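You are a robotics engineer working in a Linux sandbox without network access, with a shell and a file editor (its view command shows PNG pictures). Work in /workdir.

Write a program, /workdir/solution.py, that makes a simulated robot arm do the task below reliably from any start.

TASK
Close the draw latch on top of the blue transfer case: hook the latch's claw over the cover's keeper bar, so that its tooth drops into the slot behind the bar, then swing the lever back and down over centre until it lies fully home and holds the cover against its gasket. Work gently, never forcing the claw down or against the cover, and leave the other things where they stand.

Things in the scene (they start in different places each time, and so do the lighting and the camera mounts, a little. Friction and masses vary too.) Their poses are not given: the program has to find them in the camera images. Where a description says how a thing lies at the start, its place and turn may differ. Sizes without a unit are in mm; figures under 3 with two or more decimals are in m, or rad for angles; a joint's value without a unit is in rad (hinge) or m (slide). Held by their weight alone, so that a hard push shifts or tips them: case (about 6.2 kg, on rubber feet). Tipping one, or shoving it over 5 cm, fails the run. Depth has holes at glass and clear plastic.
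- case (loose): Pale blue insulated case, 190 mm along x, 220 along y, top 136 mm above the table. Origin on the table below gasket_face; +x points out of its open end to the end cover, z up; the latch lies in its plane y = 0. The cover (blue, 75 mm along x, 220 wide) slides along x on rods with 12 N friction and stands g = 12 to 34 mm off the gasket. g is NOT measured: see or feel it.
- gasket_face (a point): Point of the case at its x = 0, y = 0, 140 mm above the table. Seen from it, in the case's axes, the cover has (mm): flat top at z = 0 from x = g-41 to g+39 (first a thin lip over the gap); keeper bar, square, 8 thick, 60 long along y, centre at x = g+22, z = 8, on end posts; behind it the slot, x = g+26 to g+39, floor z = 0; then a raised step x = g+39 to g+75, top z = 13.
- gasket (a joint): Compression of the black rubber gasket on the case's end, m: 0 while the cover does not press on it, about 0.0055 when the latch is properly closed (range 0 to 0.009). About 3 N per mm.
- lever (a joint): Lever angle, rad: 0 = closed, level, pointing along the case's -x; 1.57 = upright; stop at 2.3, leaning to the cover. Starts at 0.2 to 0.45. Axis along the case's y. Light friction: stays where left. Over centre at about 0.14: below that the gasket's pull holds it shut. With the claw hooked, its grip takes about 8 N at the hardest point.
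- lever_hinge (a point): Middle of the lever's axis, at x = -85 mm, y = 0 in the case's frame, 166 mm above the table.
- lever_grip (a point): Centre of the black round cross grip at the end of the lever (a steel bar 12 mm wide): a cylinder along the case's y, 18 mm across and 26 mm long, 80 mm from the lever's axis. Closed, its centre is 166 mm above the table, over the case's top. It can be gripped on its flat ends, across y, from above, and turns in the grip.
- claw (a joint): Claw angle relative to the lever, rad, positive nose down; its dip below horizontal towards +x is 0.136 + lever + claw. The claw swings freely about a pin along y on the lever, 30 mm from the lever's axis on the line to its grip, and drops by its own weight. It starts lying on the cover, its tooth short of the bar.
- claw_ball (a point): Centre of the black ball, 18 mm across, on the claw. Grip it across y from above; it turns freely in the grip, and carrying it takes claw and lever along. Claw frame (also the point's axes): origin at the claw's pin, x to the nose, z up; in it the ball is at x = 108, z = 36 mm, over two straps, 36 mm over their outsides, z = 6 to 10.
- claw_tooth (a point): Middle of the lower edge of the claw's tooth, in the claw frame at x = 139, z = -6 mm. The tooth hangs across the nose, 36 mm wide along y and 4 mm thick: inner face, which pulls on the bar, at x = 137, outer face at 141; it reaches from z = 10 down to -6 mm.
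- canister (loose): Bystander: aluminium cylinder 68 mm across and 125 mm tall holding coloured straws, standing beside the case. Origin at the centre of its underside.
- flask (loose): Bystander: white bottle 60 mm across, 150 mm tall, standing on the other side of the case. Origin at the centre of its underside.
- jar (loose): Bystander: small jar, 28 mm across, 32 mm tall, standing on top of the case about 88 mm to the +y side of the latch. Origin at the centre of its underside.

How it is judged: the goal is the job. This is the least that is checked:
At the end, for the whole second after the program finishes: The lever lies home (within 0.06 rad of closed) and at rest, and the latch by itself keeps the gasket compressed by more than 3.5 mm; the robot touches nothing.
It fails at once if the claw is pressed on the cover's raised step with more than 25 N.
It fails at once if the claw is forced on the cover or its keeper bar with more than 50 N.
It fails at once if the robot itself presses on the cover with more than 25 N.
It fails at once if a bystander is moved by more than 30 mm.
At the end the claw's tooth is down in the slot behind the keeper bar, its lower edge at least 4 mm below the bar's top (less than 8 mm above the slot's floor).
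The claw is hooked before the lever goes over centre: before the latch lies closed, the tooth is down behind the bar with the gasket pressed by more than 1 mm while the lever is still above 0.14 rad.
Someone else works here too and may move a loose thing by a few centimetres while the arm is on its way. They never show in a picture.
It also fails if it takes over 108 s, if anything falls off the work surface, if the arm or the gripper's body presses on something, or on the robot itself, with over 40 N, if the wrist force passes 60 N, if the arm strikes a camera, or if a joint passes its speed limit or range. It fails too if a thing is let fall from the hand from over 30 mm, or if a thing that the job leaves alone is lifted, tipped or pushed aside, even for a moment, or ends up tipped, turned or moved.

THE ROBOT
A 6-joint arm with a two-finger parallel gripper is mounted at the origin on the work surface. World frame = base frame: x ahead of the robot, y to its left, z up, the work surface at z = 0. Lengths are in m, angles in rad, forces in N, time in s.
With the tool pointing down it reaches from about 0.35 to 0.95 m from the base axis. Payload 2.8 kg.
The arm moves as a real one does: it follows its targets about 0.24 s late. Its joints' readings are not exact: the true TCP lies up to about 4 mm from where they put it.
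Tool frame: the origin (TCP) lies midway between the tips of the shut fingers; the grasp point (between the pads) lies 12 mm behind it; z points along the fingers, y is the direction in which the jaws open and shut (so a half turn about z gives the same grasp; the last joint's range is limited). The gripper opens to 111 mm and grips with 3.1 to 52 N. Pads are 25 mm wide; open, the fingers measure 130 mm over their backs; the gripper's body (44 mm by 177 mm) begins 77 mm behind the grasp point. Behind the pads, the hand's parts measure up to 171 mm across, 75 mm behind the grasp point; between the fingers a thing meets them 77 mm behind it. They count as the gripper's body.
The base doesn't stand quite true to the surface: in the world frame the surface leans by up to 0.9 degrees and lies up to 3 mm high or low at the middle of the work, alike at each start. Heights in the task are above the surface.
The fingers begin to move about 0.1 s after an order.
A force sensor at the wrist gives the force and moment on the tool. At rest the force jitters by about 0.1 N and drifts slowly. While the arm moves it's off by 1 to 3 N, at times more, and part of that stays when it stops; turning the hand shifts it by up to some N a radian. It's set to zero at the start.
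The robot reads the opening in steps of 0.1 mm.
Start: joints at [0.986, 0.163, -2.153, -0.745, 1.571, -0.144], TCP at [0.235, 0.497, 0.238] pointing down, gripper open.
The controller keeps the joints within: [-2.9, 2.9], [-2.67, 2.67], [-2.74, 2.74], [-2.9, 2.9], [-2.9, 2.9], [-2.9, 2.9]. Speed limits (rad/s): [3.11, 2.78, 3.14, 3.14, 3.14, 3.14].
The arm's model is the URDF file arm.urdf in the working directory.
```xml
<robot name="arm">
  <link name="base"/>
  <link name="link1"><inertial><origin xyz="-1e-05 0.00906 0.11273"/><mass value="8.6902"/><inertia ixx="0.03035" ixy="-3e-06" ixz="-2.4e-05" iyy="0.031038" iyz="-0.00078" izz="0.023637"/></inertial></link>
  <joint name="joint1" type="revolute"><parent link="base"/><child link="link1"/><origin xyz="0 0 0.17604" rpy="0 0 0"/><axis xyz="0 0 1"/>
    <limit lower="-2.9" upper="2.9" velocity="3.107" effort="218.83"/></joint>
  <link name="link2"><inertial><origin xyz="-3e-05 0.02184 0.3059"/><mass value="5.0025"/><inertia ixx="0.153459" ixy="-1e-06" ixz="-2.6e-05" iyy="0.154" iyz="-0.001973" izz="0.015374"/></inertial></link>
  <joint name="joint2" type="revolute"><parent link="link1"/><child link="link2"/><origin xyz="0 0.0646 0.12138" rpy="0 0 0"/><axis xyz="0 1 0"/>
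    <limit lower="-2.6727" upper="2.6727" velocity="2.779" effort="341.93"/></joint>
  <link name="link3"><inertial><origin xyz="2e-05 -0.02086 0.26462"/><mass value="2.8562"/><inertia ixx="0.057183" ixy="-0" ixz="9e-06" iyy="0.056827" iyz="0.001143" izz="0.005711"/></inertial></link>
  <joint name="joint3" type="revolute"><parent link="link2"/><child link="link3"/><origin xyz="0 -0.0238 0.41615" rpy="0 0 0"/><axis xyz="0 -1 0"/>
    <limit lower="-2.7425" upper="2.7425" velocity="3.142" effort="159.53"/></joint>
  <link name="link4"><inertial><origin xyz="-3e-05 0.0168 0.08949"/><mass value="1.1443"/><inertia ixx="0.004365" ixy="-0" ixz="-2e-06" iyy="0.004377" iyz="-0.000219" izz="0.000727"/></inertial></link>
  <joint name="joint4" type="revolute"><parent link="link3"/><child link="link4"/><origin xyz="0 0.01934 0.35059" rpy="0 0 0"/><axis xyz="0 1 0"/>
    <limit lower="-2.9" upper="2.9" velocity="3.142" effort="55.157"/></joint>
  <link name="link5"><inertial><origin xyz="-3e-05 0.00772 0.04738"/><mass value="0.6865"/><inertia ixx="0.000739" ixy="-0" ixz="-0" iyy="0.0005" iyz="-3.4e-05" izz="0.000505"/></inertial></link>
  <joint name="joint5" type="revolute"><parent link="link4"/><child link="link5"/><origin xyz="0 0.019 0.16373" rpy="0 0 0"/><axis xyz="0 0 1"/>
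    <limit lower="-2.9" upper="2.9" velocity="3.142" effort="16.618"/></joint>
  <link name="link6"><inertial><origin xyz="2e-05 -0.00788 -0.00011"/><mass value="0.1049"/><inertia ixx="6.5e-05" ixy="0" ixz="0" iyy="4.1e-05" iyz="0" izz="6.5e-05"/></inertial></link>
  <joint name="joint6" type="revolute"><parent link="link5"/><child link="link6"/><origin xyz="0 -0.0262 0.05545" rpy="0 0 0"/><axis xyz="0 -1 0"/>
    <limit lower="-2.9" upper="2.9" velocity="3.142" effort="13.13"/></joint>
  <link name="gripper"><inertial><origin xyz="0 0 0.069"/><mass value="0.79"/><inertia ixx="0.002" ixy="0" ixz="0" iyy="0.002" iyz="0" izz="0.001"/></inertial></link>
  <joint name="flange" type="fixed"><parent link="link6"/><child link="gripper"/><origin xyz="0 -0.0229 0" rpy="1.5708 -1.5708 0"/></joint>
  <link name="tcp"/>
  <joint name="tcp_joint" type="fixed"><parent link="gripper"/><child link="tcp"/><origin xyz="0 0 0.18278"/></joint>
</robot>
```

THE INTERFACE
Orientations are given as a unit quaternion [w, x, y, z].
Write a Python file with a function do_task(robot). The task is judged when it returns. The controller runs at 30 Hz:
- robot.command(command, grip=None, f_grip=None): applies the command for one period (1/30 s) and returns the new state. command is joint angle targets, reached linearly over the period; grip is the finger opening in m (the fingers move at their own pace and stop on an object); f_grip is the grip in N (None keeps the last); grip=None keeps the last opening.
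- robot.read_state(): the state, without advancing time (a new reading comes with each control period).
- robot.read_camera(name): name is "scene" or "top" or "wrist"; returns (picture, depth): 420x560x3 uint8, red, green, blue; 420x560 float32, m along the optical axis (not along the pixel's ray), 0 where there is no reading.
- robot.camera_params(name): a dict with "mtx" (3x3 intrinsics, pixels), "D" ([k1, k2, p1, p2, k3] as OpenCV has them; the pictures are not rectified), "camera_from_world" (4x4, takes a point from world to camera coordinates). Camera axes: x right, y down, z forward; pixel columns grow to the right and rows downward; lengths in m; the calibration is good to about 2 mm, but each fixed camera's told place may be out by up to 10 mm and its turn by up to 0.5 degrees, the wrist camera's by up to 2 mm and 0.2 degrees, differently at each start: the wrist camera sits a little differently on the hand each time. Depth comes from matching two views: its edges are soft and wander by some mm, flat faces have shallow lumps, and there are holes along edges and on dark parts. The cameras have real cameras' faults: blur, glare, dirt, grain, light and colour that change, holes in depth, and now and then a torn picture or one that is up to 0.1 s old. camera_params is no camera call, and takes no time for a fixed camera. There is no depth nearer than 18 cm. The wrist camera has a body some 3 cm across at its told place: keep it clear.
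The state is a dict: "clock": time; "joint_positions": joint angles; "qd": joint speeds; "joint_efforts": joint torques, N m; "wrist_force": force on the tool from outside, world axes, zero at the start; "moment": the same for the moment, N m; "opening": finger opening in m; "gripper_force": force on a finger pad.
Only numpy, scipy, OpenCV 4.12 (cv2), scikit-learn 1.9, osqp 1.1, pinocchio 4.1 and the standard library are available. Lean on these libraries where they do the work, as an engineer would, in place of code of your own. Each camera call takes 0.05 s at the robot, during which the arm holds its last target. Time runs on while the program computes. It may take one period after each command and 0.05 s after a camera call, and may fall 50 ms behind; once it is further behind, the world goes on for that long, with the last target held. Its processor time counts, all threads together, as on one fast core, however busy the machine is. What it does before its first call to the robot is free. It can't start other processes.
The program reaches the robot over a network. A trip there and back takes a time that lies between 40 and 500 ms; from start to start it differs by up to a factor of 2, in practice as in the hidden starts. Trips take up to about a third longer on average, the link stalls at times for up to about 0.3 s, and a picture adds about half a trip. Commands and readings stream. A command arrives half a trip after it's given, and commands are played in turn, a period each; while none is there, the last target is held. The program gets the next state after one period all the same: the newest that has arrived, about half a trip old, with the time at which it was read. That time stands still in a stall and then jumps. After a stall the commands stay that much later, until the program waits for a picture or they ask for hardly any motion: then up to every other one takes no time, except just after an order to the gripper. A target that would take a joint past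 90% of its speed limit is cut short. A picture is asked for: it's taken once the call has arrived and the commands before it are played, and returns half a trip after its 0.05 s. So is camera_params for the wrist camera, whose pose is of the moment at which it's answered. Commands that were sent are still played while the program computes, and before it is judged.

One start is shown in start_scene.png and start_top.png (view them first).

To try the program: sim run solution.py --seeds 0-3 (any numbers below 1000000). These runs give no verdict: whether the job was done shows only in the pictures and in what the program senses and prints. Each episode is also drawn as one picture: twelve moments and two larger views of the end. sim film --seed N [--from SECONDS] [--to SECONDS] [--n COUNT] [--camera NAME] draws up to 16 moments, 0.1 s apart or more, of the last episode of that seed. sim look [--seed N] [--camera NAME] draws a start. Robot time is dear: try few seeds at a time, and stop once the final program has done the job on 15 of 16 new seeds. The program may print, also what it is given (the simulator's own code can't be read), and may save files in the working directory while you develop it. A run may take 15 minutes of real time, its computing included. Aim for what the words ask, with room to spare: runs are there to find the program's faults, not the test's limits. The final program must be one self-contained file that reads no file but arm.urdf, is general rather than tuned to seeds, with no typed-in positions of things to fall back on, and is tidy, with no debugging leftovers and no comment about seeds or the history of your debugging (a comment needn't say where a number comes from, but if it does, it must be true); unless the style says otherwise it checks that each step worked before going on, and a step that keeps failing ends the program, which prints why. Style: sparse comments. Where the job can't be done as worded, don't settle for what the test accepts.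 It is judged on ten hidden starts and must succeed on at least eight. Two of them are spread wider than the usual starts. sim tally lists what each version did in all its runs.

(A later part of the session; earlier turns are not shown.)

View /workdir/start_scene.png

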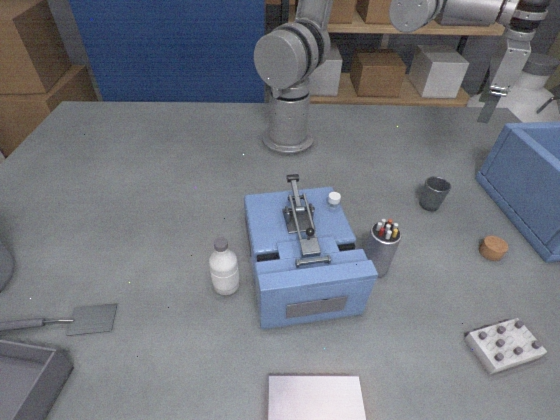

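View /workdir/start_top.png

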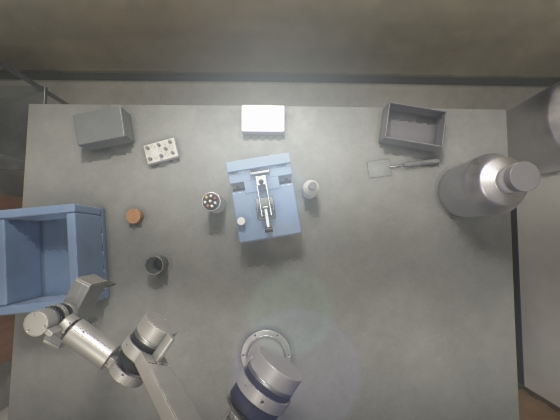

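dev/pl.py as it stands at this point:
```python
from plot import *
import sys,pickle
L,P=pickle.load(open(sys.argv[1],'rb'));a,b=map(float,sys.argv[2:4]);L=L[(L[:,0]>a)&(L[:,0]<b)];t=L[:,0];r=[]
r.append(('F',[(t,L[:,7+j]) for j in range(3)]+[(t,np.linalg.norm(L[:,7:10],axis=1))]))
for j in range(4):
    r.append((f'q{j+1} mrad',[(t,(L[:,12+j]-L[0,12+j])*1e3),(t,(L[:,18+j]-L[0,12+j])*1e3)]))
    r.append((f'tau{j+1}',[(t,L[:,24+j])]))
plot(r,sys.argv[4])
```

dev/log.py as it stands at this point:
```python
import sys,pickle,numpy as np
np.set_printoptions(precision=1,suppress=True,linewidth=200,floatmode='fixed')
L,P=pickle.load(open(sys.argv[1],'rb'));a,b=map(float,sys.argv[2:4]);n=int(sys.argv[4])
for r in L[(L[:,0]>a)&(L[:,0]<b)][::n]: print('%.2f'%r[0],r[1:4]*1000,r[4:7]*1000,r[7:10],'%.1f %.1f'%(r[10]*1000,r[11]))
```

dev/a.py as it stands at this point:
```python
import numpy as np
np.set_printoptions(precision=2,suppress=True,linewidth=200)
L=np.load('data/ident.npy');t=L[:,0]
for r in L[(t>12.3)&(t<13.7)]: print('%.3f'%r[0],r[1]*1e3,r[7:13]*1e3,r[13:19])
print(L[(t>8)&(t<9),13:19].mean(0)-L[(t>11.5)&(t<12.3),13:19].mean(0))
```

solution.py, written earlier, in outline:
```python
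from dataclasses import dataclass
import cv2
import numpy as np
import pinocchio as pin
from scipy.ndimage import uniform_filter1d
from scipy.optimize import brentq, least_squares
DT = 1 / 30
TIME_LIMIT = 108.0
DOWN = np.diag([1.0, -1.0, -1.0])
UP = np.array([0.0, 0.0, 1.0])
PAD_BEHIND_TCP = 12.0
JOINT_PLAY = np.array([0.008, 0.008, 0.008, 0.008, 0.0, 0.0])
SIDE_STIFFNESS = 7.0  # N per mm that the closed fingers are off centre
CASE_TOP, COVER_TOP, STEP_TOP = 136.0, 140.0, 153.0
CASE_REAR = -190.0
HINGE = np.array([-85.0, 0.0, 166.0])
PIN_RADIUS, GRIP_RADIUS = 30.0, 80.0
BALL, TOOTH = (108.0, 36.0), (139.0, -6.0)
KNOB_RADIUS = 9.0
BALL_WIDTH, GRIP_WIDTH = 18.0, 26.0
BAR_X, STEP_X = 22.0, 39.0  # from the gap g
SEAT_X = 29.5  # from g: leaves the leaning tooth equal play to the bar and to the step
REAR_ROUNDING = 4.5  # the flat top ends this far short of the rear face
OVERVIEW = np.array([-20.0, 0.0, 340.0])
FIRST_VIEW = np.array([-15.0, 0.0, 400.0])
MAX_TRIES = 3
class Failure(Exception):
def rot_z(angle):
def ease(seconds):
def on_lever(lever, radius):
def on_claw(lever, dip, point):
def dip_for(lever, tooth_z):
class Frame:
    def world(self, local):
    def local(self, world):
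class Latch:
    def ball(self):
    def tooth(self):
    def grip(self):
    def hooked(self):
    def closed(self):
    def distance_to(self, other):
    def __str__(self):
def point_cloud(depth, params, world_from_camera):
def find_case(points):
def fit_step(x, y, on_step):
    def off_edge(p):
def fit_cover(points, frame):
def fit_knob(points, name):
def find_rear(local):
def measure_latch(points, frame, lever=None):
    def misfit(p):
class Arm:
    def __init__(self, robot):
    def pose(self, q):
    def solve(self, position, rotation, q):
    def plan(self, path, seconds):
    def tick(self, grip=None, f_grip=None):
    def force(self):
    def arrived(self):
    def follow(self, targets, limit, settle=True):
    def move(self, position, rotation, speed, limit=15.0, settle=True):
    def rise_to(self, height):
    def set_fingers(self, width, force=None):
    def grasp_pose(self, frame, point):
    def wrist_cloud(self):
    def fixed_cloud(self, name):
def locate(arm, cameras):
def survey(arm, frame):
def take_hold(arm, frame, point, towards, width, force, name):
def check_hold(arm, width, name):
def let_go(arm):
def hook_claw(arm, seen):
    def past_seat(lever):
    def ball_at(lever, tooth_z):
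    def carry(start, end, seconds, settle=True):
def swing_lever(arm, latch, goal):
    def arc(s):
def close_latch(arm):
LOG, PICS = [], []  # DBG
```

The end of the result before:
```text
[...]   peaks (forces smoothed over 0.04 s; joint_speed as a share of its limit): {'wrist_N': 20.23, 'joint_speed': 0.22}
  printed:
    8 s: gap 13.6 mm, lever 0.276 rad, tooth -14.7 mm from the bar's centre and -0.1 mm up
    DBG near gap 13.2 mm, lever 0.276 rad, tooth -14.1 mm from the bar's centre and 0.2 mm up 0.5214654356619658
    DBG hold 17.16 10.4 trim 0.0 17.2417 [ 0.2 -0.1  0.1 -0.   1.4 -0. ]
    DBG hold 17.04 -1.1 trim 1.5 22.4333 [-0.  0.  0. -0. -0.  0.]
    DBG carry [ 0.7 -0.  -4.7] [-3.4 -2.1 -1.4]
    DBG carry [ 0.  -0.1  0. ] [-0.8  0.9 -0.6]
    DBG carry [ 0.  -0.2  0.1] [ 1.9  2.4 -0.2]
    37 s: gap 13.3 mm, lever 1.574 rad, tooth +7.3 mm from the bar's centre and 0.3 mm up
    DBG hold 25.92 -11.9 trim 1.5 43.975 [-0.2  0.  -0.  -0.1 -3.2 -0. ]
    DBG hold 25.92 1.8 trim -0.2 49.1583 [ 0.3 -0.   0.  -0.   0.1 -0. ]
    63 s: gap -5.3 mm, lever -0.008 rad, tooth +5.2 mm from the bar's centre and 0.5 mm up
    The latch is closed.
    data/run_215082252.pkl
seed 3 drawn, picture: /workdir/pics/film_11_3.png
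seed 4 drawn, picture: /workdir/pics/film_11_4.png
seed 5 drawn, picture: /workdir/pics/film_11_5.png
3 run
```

```bash
cd /workdir; python3 dev/pl.py data/run_215097650.pkl 16 28 m0.png;python3 dev/pl.py data/run_215072089.pkl 36 49 m1.png;python3 dev/pl.py data/run_215082252.pkl 40 58 m2.png; python3 dev/log.py data/run_215097650.pkl 22.5 26 3
```

View /workdir/m0.png

View /workdir/m1.png

View /workdir/m2.png

```text
22.52 [680.2  97.1 199.3] [680.1  97.1 199.9] [-2.1  1.0 -0.8] 17.0 9.0
22.63 [680.2  97.1 198.8] [680.1  97.1 199.9] [-2.1  1.2 -0.6] 17.0 9.0
22.73 [680.3  97.1 198.3] [680.1  97.1 199.9] [-2.0  1.3 -0.6] 17.0 9.0
22.83 [680.3  97.2 197.6] [680.1  97.1 199.7] [-1.4  1.4 -0.7] 17.0 9.0
22.93 [680.4  97.2 196.8] [680.1  97.1 199.4] [-0.2  1.8 -0.3] 17.0 9.0
23.03 [680.5  97.3 195.9] [680.0  97.1 199.0] [ 0.7  1.9 -0.2] 17.0 9.0
23.12 [680.6  97.3 194.9] [679.9  97.1 198.5] [ 0.8  2.1 -0.6] 17.0 9.0
23.23 [680.6  97.3 193.9] [679.8  97.1 197.6] [ 1.1  2.0 -0.2] 17.0 9.0
23.32 [680.7  97.4 192.8] [679.7  97.1 196.8] [ 0.5  1.1 -0.5] 17.0 9.0
23.43 [680.8  97.4 191.7] [680.4  97.1 196.4] [-2.6  2.5 -1.1] 17.0 9.0
23.52 [680.8  97.4 190.6] [681.0  97.2 196.1] [-3.8  4.5 -1.0] 17.0 9.0
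23.63 [680.9  97.5 189.4] [681.4  97.2 195.3] [-4.2  4.6 -0.7] 17.0 9.0
23.73 [680.9  97.5 188.3] [681.7  97.7 194.7] [-3.4  3.7 -0.5] 17.0 9.0
23.83 [680.9  97.5 187.2] [682.1  97.9 193.9] [-3.7  4.4 -0.6] 17.0 9.0
23.93 [681.0  97.5 186.1] [682.5  98.0 193.2] [-4.4  5.0 -0.3] 17.0 9.0
24.02 [681.0  97.5 185.1] [682.9  98.1 192.4] [-4.1  5.5 -0.3] 17.0 9.0
24.12 [681.0  97.5 184.2] [683.3  98.3 191.7] [-5.0  5.9  0.1] 17.0 9.0
24.21 [681.0  97.5 183.4] [683.9  98.4 191.4] [-6.0  6.5  4.3] 17.2 9.0
24.33 [681.0  97.5 182.7] [684.7  98.6 191.2] [-7.6  7.9  7.6] 17.2 9.0
24.43 [680.9  97.5 182.2] [685.0  98.8 190.8] [-8.8  7.3 13.2] 17.2 9.0
24.52 [682.1  97.8 185.2] [685.3  98.9 190.5] [-8.4  8.0 13.8] 17.2 9.0
24.63 [683.3  98.2 188.3] [685.5  99.0 189.9] [-8.6  8.4 14.9] 17.2 9.0
24.72 [684.4  98.6 191.3] [685.7  99.0 189.5] [-7.5  8.9 14.6] 17.2 9.0
24.81 [684.4  98.6 191.3] [685.8  99.1 189.1] [-7.8  9.0 14.8] 17.2 9.0
24.93 [684.4  98.6 191.3] [685.8  99.1 189.0] [-7.7  8.0 14.5] 17.2 9.0
25.03 [684.4  98.6 191.3] [685.7  99.2 189.0] [-7.4  6.6 14.4] 17.2 9.0
25.13 [684.4  98.6 191.3] [685.6  99.0 188.8] [ 0.2 -0.3 -0.1] 20.5 0.0
25.21 [684.4  98.6 191.3] [684.8  99.0 188.0] [-0.2 -0.1 -0.2] 28.4 0.0
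25.32 [684.4  98.6 191.3] [683.7  98.9 187.0] [ 0.1 -0.1  0.0] 42.5 0.0
25.43 [684.4  98.6 191.3] [683.4  98.9 186.9] [-0.1 -0.1 -0.3] 53.2 0.0
25.52 [684.4  98.6 191.3] [684.1  98.9 188.8] [ 0.1 -0.4 -0.4] 54.7 0.0
25.63 [684.4  98.6 191.3] [684.5  98.9 190.6] [ 0.4 -0.6 -0.5] 55.0 0.0
25.73 [684.4  98.6 191.5] [684.4  98.9 191.1] [-0.3 -0.5 -0.4] 55.0 0.0
25.83 [684.4  98.6 195.1] [684.4  98.9 191.1] [-0.1 -0.3 -0.3] 55.0 0.0
25.93 [684.4  98.6 202.2] [684.4  98.9 191.1] [ 0.1 -0.4 -0.2] 55.0 0.0
```

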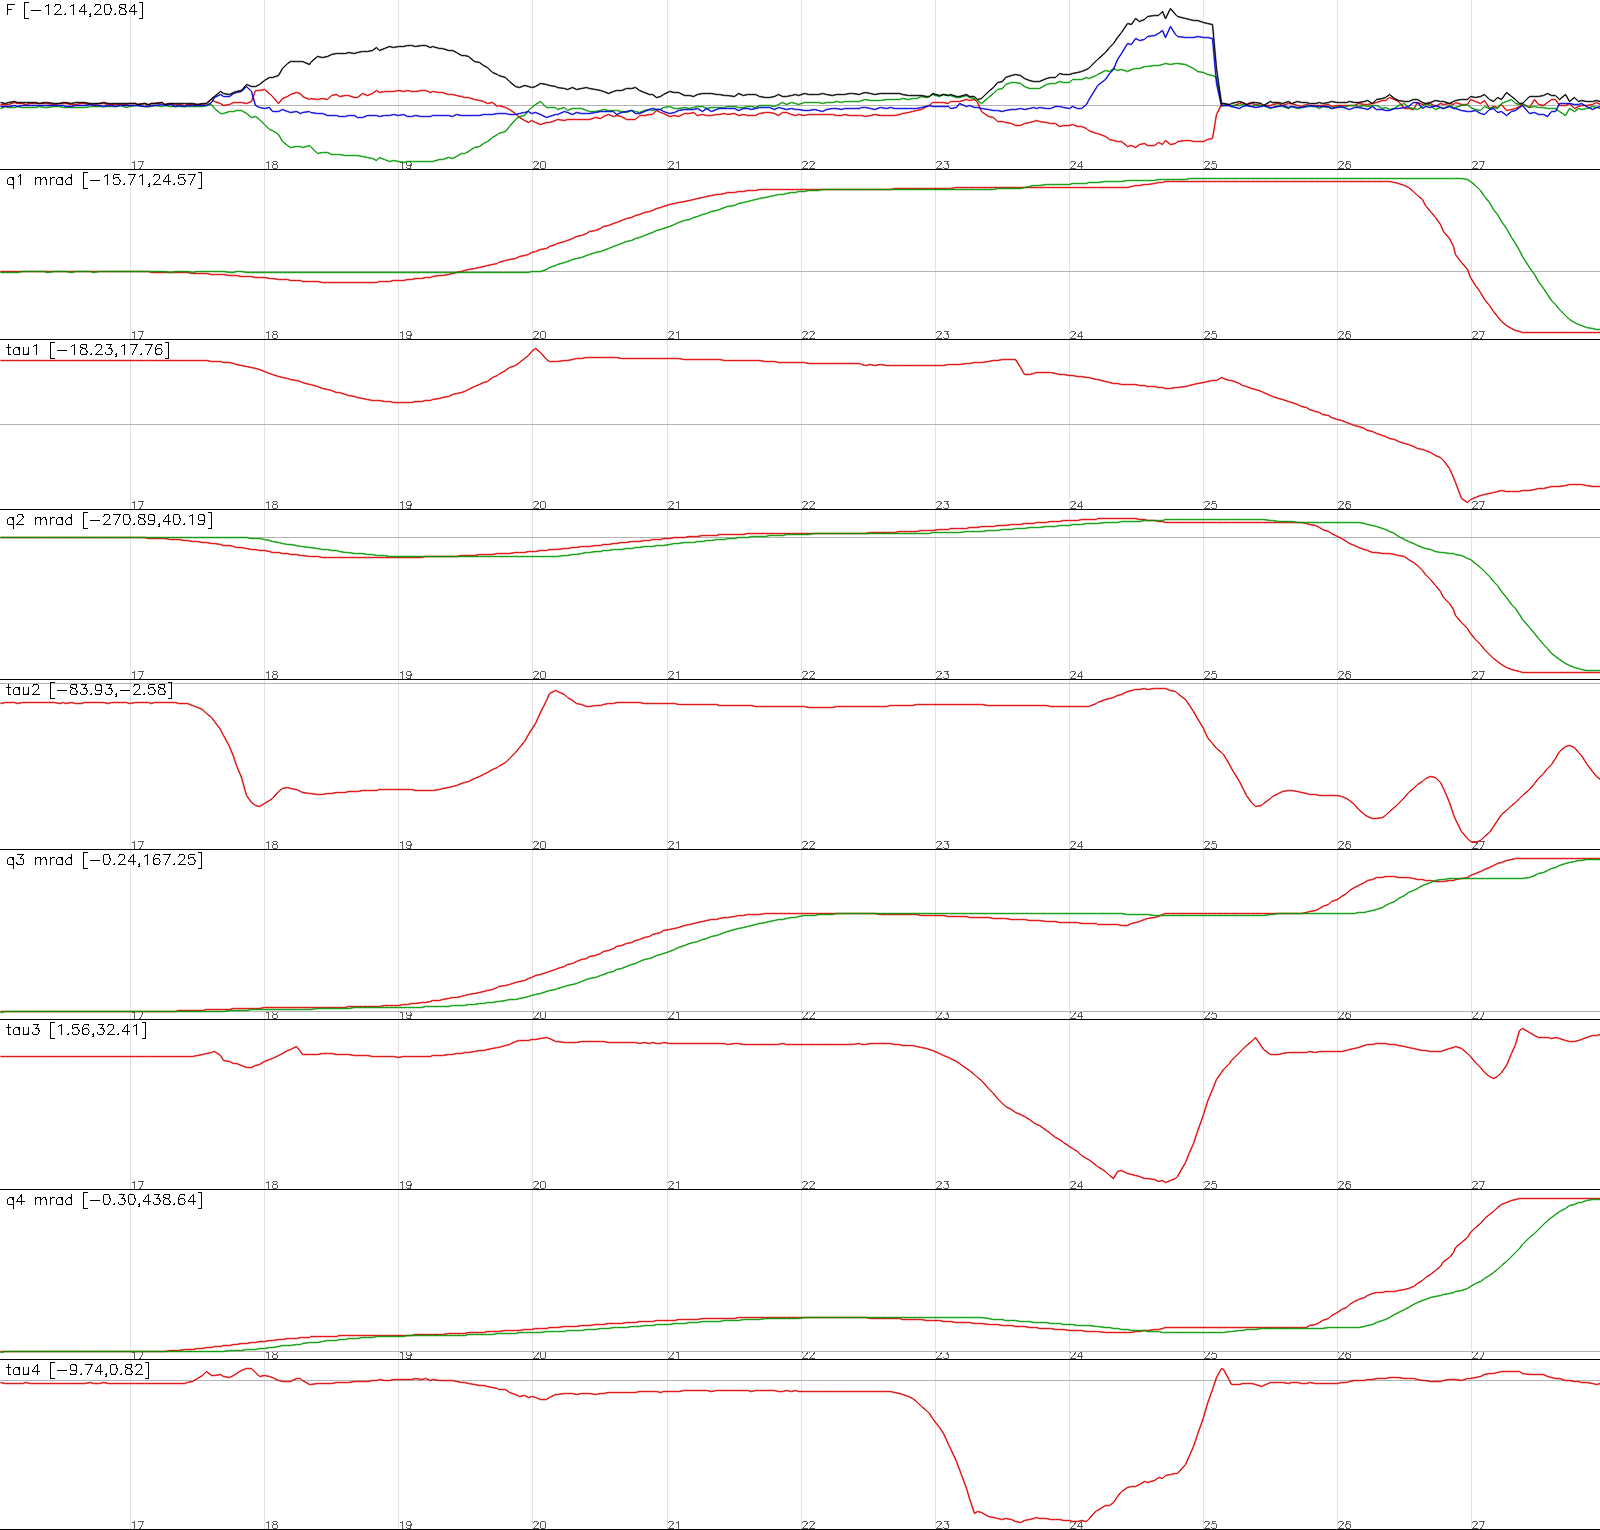

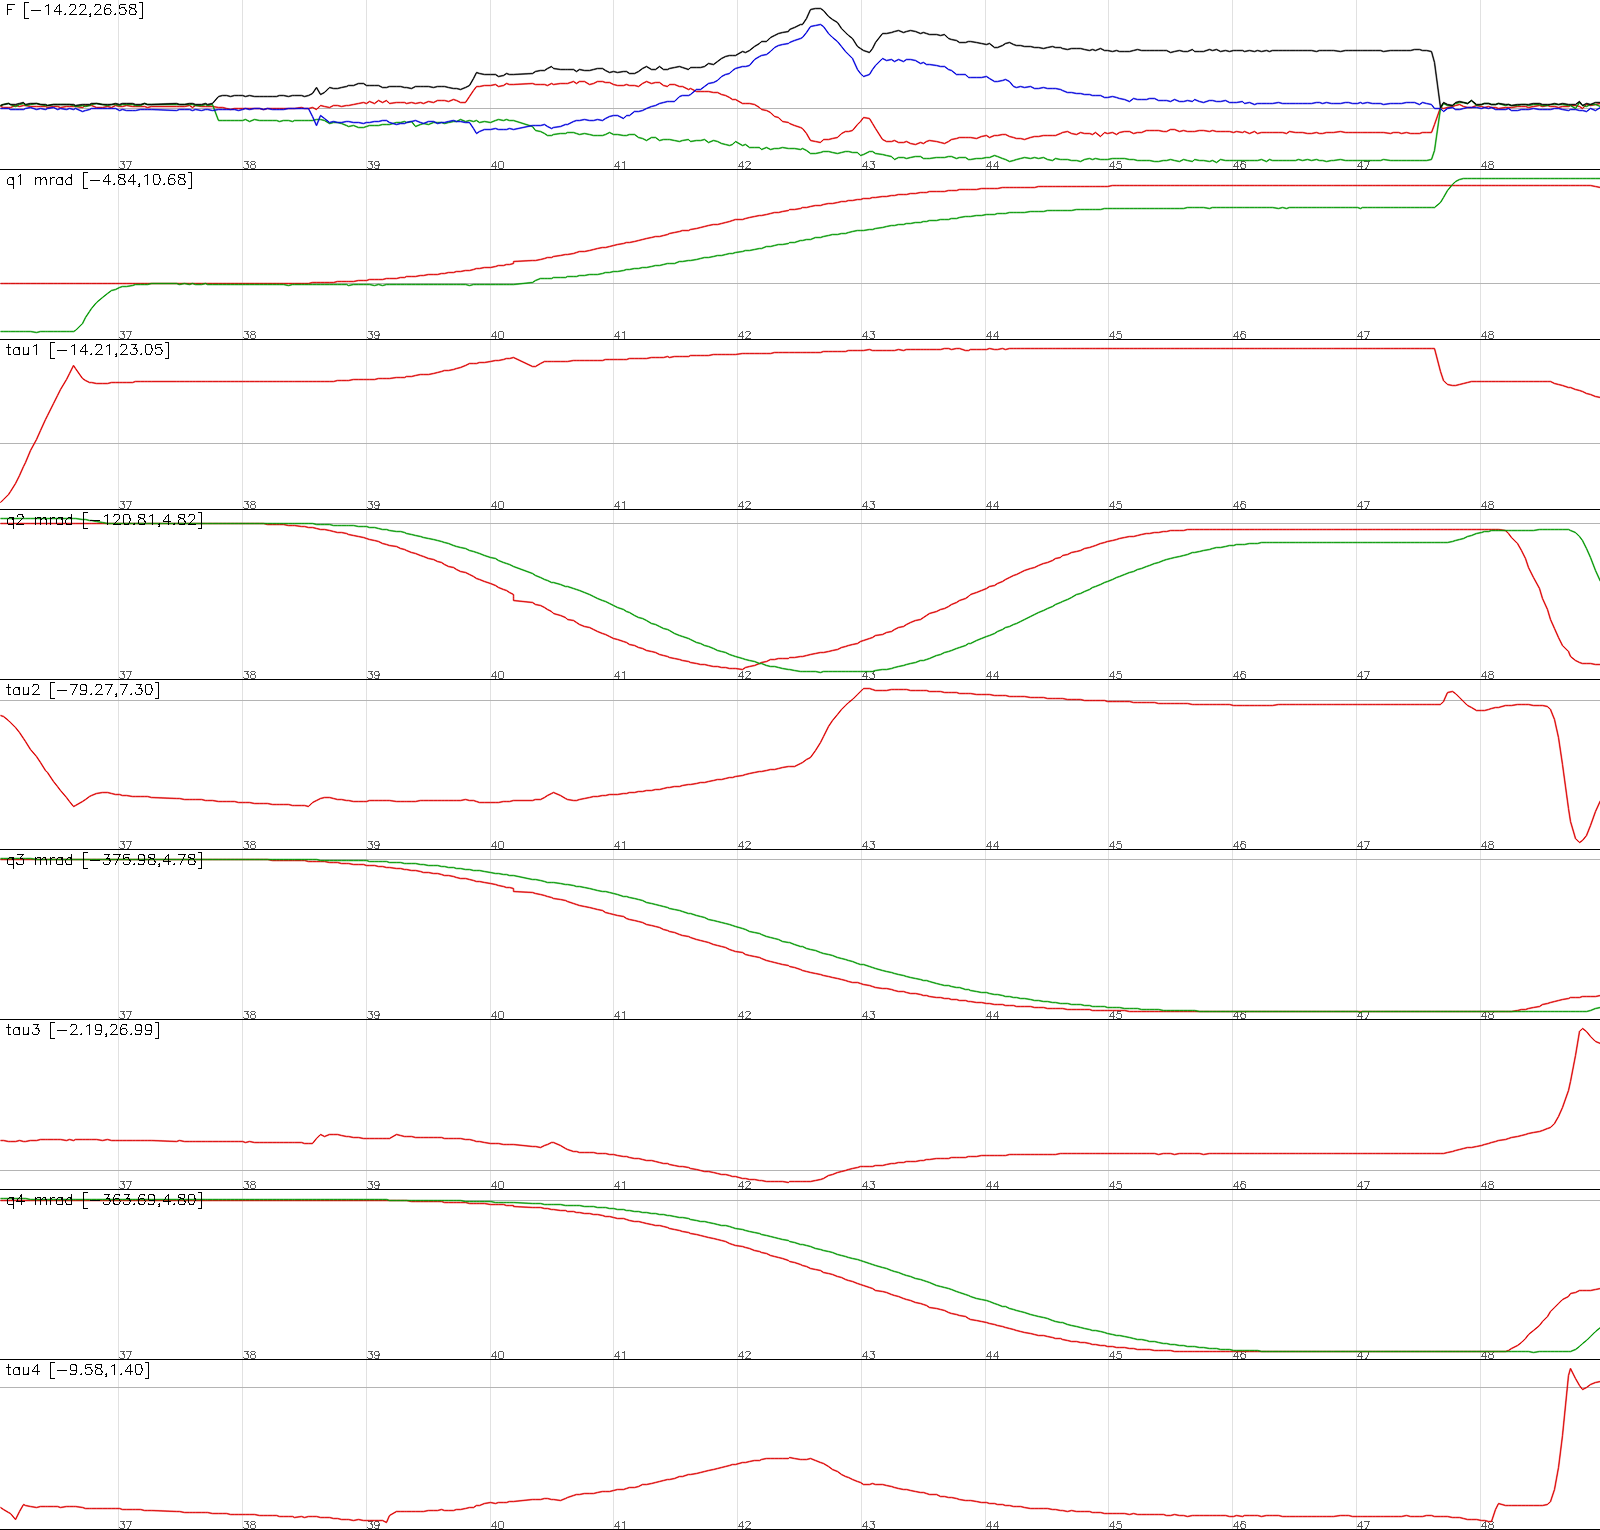

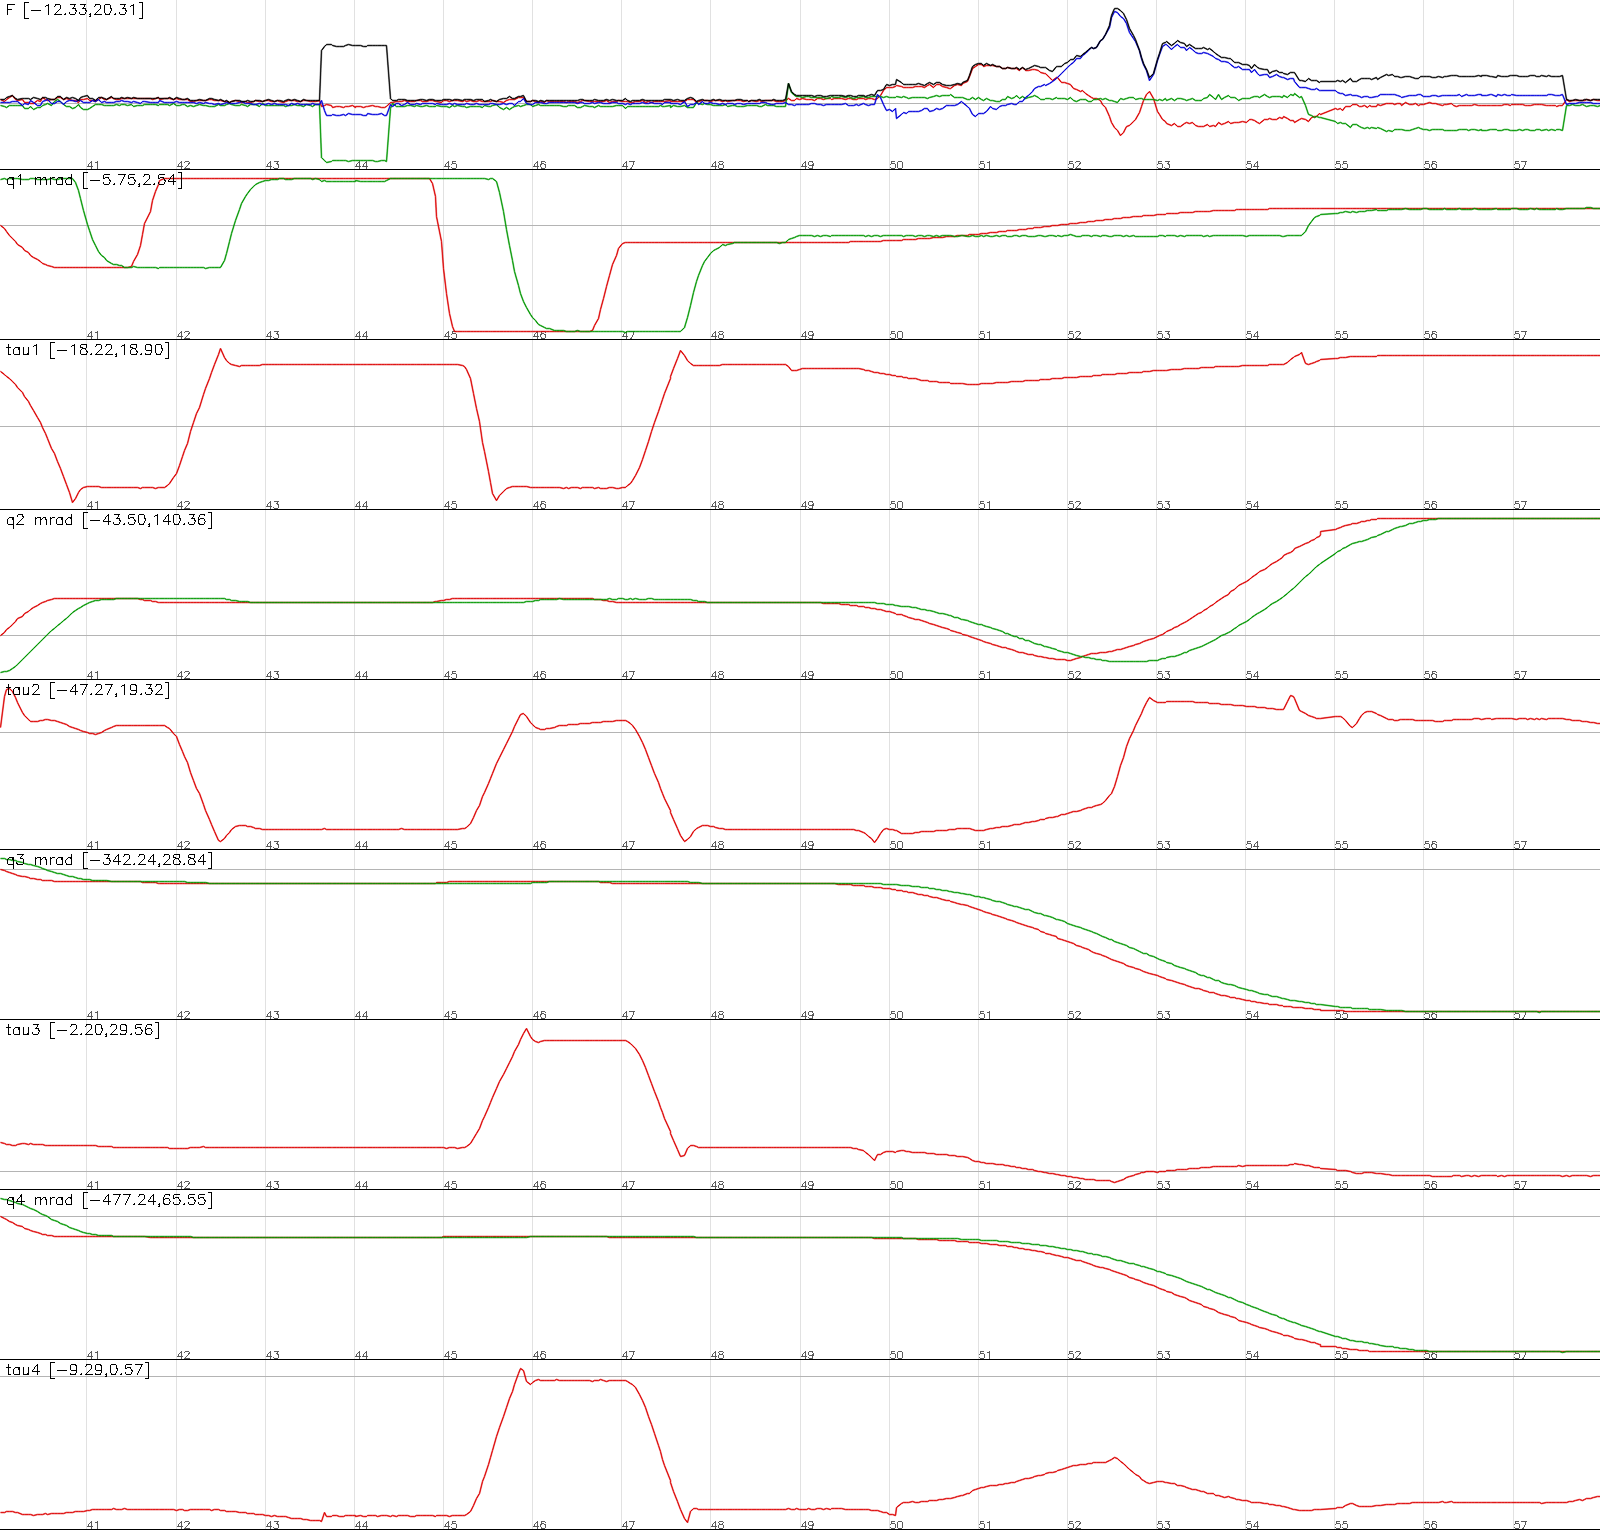

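```bash
cd /workdir; cat > dev/a.py <<'E'
import sys;sys.path.insert(0,'.')
import solution as S
from solution import *
import pickle,io,contextlib
np.set_printoptions(precision=1,suppress=True,linewidth=200,floatmode='fixed')
for f,a,b in(('215072089',38.2,46.5),('215082252',49.2,56.5),('215097650',61.1,68.5)):
    L,P=pickle.load(open(f'data/run_{f}.pkl','rb'));print(f)
    C=lambda p:point_cloud(p[1],p[2],p[3])
    fr=find_case(C(P[0]));ls=[]
    for p in P[1:]:
        pts=C(p);pts=pts[pts[:,2]>.1];near=p[3][2,3]<.45
        try:
            with contextlib.redirect_stdout(io.StringIO()): l=measure_latch(pts,fr,l.lever if near else None)
        except Failure as e: print(e);continue
        fr=l.frame;ls.append(l);x,y,z=fr.local(pts).T;o=[]
        for x0 in range(-175,60,20):
            k=(np.abs(x-x0)<10)&(np.abs(y)<22)&(z>156)
            o.append(np.mean(np.percentile(y[k],[8,92])) if k.sum()>80 else np.nan)
        print(int(near),ls[0].frame.local(fr.origin),np.degrees(pin.log3(ls[0].frame.axes.T@fr.axes)).round(2).tolist(),np.array(o))
    fr=ls[-3].frame
    for r in L[(L[:,0]>a)&(L[:,0]<b)][::9]:
        p=fr.local(r[4:7])+[0,0,12]-HINGE;th=np.arctan2(p[2],-p[0]);F=r[7:10]@fr.axes
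        print('%.1f th %.2f dr %.1f y %.1f | Fr %.1f Ft %.1f Fy %.1f'%(r[0],th,np.hypot(p[0],p[2])-80,p[1],F@[-np.cos(th),0,np.sin(th)],F@[np.sin(th),0,np.cos(th)],F[1]))
E
python3 dev/a.py
```

```text
215072089
0 [0.0 0.0 0.0] [-0.0, -0.0, 0.0] [ nan -0.9 -1.2 -1.6 -1.0 -0.9 -1.2 -1.5 -1.3 -0.9 -1.0  nan]
0 [-0.7  0.1  0.4] [0.01, -0.0, -0.3] [ nan -0.5 -2.0 -1.9 -1.1 -1.0 -1.5 -1.7 -1.1 -1.0  0.3  nan]
0 [-0.9 -0.0  0.4] [-0.0, -0.0, -0.3] [ nan -0.8 -1.8 -1.5 -1.3 -0.9 -1.3 -1.2 -0.8 -0.9 -0.0  nan]
1 [ 0.0 -0.5  1.1] [-0.04, -0.03, 0.15] [ nan  nan  nan  nan -0.2 -0.1 -0.2 -0.1  0.1  0.0  0.3  nan]
0 [-0.3 -0.4  0.4] [0.04, -0.01, 0.11] [ nan  nan  nan  nan  nan -3.5 -0.2 -0.9 -0.9 -0.6 -0.4 -0.1]
0 [ 0.1 -0.4  0.4] [0.01, -0.02, -0.13] [ nan  nan  nan  nan  nan -3.7 -0.5 -0.9 -0.6 -0.2 -0.3  0.1]
0 [-0.7 -0.1  0.4] [0.02, -0.01, -0.0] [-1.6  0.4 -0.7 -1.1 -0.6 -0.7 -0.8 -0.5 -0.5 -0.9 -1.0  nan]
0 [-0.8 -0.5  0.4] [0.01, -0.01, 0.19] [-1.2  1.3  0.1 -0.3 -0.4 -0.0 -0.4 -0.0  0.4 -0.5 -0.3  nan]
38.2 th 1.90 dr -0.1 y -0.2 | Fr -0.1 Ft 0.3 Fy -3.1
38.5 th 1.90 dr -0.1 y -0.2 | Fr -0.1 Ft 0.3 Fy -3.3
38.8 th 1.89 dr -0.1 y -0.2 | Fr -3.0 Ft 2.3 Fy -4.4
39.1 th 1.87 dr -0.1 y -0.2 | Fr -2.5 Ft 2.9 Fy -4.1
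39.4 th 1.84 dr 0.0 y -0.3 | Fr -3.1 Ft 2.9 Fy -4.0
39.7 th 1.80 dr 0.1 y -0.3 | Fr -2.8 Ft 3.2 Fy -3.1
40.0 th 1.74 dr 0.3 y -0.4 | Fr -4.2 Ft 7.4 Fy -2.5
40.3 th 1.68 dr 0.5 y -0.4 | Fr -3.8 Ft 7.5 Fy -3.9
40.6 th 1.62 dr 0.8 y -0.4 | Fr -4.1 Ft 7.6 Fy -5.5
40.9 th 1.54 dr 1.1 y -0.4 | Fr -2.9 Ft 7.6 Fy -6.0
41.2 th 1.45 dr 1.5 y -0.5 | Fr -1.4 Ft 7.4 Fy -7.2
41.5 th 1.36 dr 1.8 y -0.5 | Fr 1.6 Ft 7.5 Fy -7.9
41.8 th 1.26 dr 2.1 y -0.6 | Fr 5.4 Ft 7.4 Fy -8.2
42.1 th 1.16 dr 2.2 y -0.6 | Fr 10.8 Ft 7.4 Fy -10.1
42.4 th 1.06 dr 2.0 y -0.6 | Fr 16.4 Ft 6.5 Fy -11.0
42.7 th 0.93 dr 0.9 y -0.7 | Fr 19.9 Ft 6.6 Fy -12.5
43.0 th 0.81 dr 0.8 y -0.8 | Fr 6.8 Ft 5.3 Fy -12.6
43.3 th 0.68 dr 0.4 y -0.8 | Fr 13.5 Ft 5.2 Fy -14.0
43.6 th 0.57 dr 0.1 y -0.8 | Fr 12.1 Ft 5.4 Fy -14.0
43.9 th 0.46 dr -0.1 y -0.9 | Fr 9.1 Ft 4.7 Fy -14.1
44.2 th 0.37 dr -0.2 y -0.9 | Fr 7.6 Ft 3.5 Fy -14.6
44.5 th 0.27 dr -0.3 y -1.0 | Fr 6.6 Ft 3.6 Fy -14.6
44.8 th 0.19 dr -0.2 y -1.0 | Fr 5.5 Ft 2.7 Fy -14.1
45.1 th 0.13 dr -0.2 y -1.0 | Fr 4.7 Ft 1.9 Fy -14.1
45.4 th 0.08 dr -0.2 y -1.0 | Fr 4.6 Ft 1.8 Fy -14.6
45.7 th 0.04 dr -0.1 y -1.0 | Fr 4.1 Ft 1.6 Fy -14.4
46.0 th 0.02 dr -0.1 y -1.0 | Fr 4.4 Ft 1.6 Fy -14.5
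46.3 th 0.01 dr -0.1 y -1.0 | Fr 4.6 Ft 1.3 Fy -14.6
215082252
0 [0.0 0.0 0.0] [-0.0, 0.0, -0.0] [ nan -0.6  0.1 -0.5 -0.3 -0.5  0.4  0.1 -0.6 -0.4  0.8  nan]
0 [-0.2  0.8  0.1] [0.07, -0.01, -0.01] [ nan  0.3 -0.7 -1.4 -0.7 -0.7 -1.1 -0.4 -0.3 -0.3  0.2  nan]
0 [-0.3  0.1  0.1] [-0.01, -0.02, 0.1] [ nan  0.5 -0.5 -0.0 -0.5 -0.5 -0.3 -0.3 -0.2 -0.2 -0.6  nan]
1 [-0.1 -0.1  0.3] [-0.03, -0.01, 0.04] [nan nan nan nan 0.4 0.2 0.4 0.4 0.5 0.7 0.8 nan]
0 [0.9 0.5 0.1] [-0.0, 0.01, 0.02] [ nan  nan  nan  nan -0.8 -0.6 -1.1 -0.9 -0.5 -0.3 -0.2 -0.6]
0 [-0.2 -0.1  0.1] [-0.01, 0.01, -0.11] [ nan  nan  nan  nan -1.2 -0.1 -0.5 -0.7 -0.1 -0.1 -0.3  0.1]
0 [-0.4  0.3  0.2] [0.02, 0.0, -0.14] [-1.3 -0.7 -1.2 -0.5 -0.5 -1.0 -0.4 -0.4 -0.0  0.0  0.1  nan]
0 [-0.6  0.4  0.2] [-0.02, 0.0, -0.01] [-1.6  0.1 -0.4 -1.2 -0.8 -0.3 -0.4 -0.7 -0.8 -0.4  0.1  nan]
49.2 th 1.57 dr 0.0 y -0.0 | Fr -0.2 Ft 1.0 Fy 1.5
49.5 th 1.57 dr 0.0 y -0.0 | Fr -0.3 Ft 0.9 Fy 1.5
49.8 th 1.57 dr 0.0 y 0.0 | Fr -0.2 Ft 0.9 Fy 1.5
50.1 th 1.55 dr 0.1 y -0.0 | Fr -2.3 Ft 3.6 Fy 1.5
50.4 th 1.52 dr 0.1 y -0.0 | Fr -1.3 Ft 3.8 Fy 1.4
50.7 th 1.48 dr 0.2 y -0.1 | Fr -0.8 Ft 3.7 Fy 1.6
51.0 th 1.42 dr 0.3 y -0.1 | Fr -3.3 Ft 7.8 Fy 1.4
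51.3 th 1.35 dr 0.5 y -0.2 | Fr -1.8 Ft 7.3 Fy 2.0
51.6 th 1.27 dr 0.7 y -0.3 | Fr 1.0 Ft 7.8 Fy 2.2
51.9 th 1.18 dr 0.9 y -0.3 | Fr 4.2 Ft 6.6 Fy 1.4
52.2 th 1.08 dr 1.0 y -0.4 | Fr 9.2 Ft 6.9 Fy 0.7
52.5 th 0.98 dr 0.6 y -0.5 | Fr 19.1 Ft 6.9 Fy 0.2
52.8 th 0.85 dr 0.2 y -0.6 | Fr 7.7 Ft 5.9 Fy 1.1
53.1 th 0.75 dr 0.3 y -0.6 | Fr 11.5 Ft 6.5 Fy 0.4
53.4 th 0.62 dr 0.1 y -0.7 | Fr 10.1 Ft 6.1 Fy 0.3
53.7 th 0.51 dr -0.0 y -0.7 | Fr 8.1 Ft 5.7 Fy 0.6
54.0 th 0.40 dr 0.0 y -0.8 | Fr 5.9 Ft 5.3 Fy 1.0
54.3 th 0.30 dr 0.1 y -0.8 | Fr 5.1 Ft 4.9 Fy 1.3
54.6 th 0.20 dr 0.2 y -0.8 | Fr 3.8 Ft 2.9 Fy 1.3
54.8 th 0.13 dr 0.5 y -0.6 | Fr 2.4 Ft 2.6 Fy -3.1
55.2 th 0.04 dr 0.8 y -0.6 | Fr -0.1 Ft 1.7 Fy -4.4
55.5 th 0.02 dr 0.9 y -0.6 | Fr -0.1 Ft 2.0 Fy -5.3
55.8 th -0.02 dr 1.0 y -0.6 | Fr -0.3 Ft 1.7 Fy -5.6
56.1 th -0.04 dr 1.1 y -0.6 | Fr -0.5 Ft 1.7 Fy -5.4
56.4 th -0.04 dr 1.1 y -0.6 | Fr -0.1 Ft 1.6 Fy -5.5
215097650
0 [0.0 0.0 0.0] [0.0, -0.0, -0.0] [ nan  0.3 -0.3 -0.6  0.7  0.1 -0.7  0.2  0.2 -0.1  0.4  nan]
0 [ 0.2  0.1 -0.1] [-0.04, 0.01, -0.12] [ nan  0.1 -0.8 -0.3 -0.3 -0.7 -1.2 -0.6 -0.6 -0.1  0.1  nan]
0 [-0.5  0.1 -0.1] [-0.03, 0.0, -0.05] [ nan  0.8 -0.5 -0.5 -0.1 -0.1 -0.6 -0.5 -0.0  0.0  0.1  nan]
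1 [-1.0 -0.2 -0.3] [-0.12, 0.02, -0.23] [ nan  nan  nan  nan -0.7 -0.7 -0.9 -0.3 -0.1 -0.5  0.1  nan]
0 [ 0.4 -0.3  0.0] [-0.04, -0.02, -0.04] [ nan  nan  nan  nan  nan  0.1  0.0  0.3 -0.2 -0.3  0.2  0.5]
0 [ 0.2 -0.1 -0.1] [-0.02, -0.03, -0.22] [ nan  nan  nan  nan  nan  0.1  0.1 -0.1 -0.1 -0.5  0.2  0.5]
1 [-0.8  0.1 -0.2] [-0.09, -0.0, -0.19] [ nan  nan  nan  nan  nan  1.2 -0.4 -0.5 -0.5 -0.5 -0.4 -0.4]
0 [ 0.3  0.5 -0.0] [-0.03, 0.0, -0.15] [ nan  nan  nan  nan -1.7 -0.7 -1.2 -1.0 -1.1 -0.9 -0.4 -0.4]
0 [ 0.9  0.5 -0.1] [-0.03, -0.01, -0.26] [ nan  nan  nan  nan -1.3 -1.1 -1.3 -0.9 -0.8 -0.9 -0.3 -1.2]
0 [-0.3 -0.1 -0.0] [-0.04, -0.02, -0.1] [ nan  0.4 -0.1 -0.4  0.0 -0.1  0.2 -0.2 -0.1 -0.6 -0.2  nan]
0 [-0.5  0.4 -0.0] [-0.05, -0.02, -0.07] [ nan -0.1 -0.5 -0.8 -0.5 -0.6 -0.5 -0.9 -1.0 -1.0 -0.6  nan]
61.1 th 1.58 dr -0.1 y -1.2 | Fr -1.7 Ft 1.0 Fy -2.0
61.4 th 1.58 dr -0.1 y -1.2 | Fr -2.1 Ft 0.9 Fy -1.8
61.7 th 1.58 dr -0.0 y -1.1 | Fr -4.0 Ft 1.9 Fy -4.7
62.0 th 1.56 dr 0.1 y -1.2 | Fr -6.4 Ft 2.7 Fy -4.1
62.3 th 1.53 dr 0.2 y -1.2 | Fr -4.8 Ft 2.9 Fy -4.5
62.6 th 1.48 dr 0.3 y -1.2 | Fr -3.1 Ft 2.2 Fy -4.2
62.9 th 1.43 dr 0.6 y -1.3 | Fr -5.0 Ft 7.8 Fy -4.9
63.2 th 1.36 dr 0.9 y -1.3 | Fr -3.3 Ft 6.5 Fy -4.2
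63.5 th 1.28 dr 1.3 y -1.5 | Fr -1.0 Ft 6.8 Fy -2.3
63.8 th 1.19 dr 1.6 y -1.6 | Fr 4.0 Ft 6.9 Fy -1.0
64.1 th 1.10 dr 1.7 y -1.8 | Fr 9.8 Ft 6.5 Fy -0.6
64.4 th 0.99 dr 1.4 y -2.1 | Fr 20.1 Ft 5.8 Fy 2.7
64.7 th 0.87 dr 1.0 y -2.0 | Fr 10.5 Ft 5.1 Fy 0.4
65.0 th 0.76 dr 1.1 y -2.1 | Fr 13.2 Ft 5.8 Fy 0.1
65.3 th 0.67 dr 0.8 y -2.1 | Fr 13.9 Ft 5.1 Fy -1.0
65.6 th 0.53 dr 0.5 y -2.2 | Fr 11.5 Ft 6.0 Fy -2.6
65.9 th 0.44 dr 0.4 y -2.1 | Fr 10.9 Ft 5.3 Fy -4.3
66.2 th 0.33 dr 0.3 y -2.1 | Fr 10.3 Ft 4.4 Fy -4.7
66.5 th 0.25 dr 0.2 y -2.2 | Fr 8.2 Ft 3.5 Fy -6.0
66.8 th 0.17 dr 0.3 y -2.2 | Fr 8.0 Ft 2.8 Fy -6.6
67.1 th 0.11 dr 0.3 y -2.2 | Fr 7.6 Ft 2.2 Fy -7.3
67.4 th 0.06 dr 0.3 y -2.2 | Fr 7.6 Ft 2.3 Fy -8.1
67.7 th 0.03 dr 0.4 y -2.1 | Fr 7.1 Ft 1.6 Fy -8.0
68.0 th 0.02 dr 0.4 y -2.2 | Fr 7.3 Ft 1.8 Fy -8.0
68.3 th 0.02 dr 0.4 y -2.2 | Fr 7.5 Ft 1.9 Fy -8.0
```

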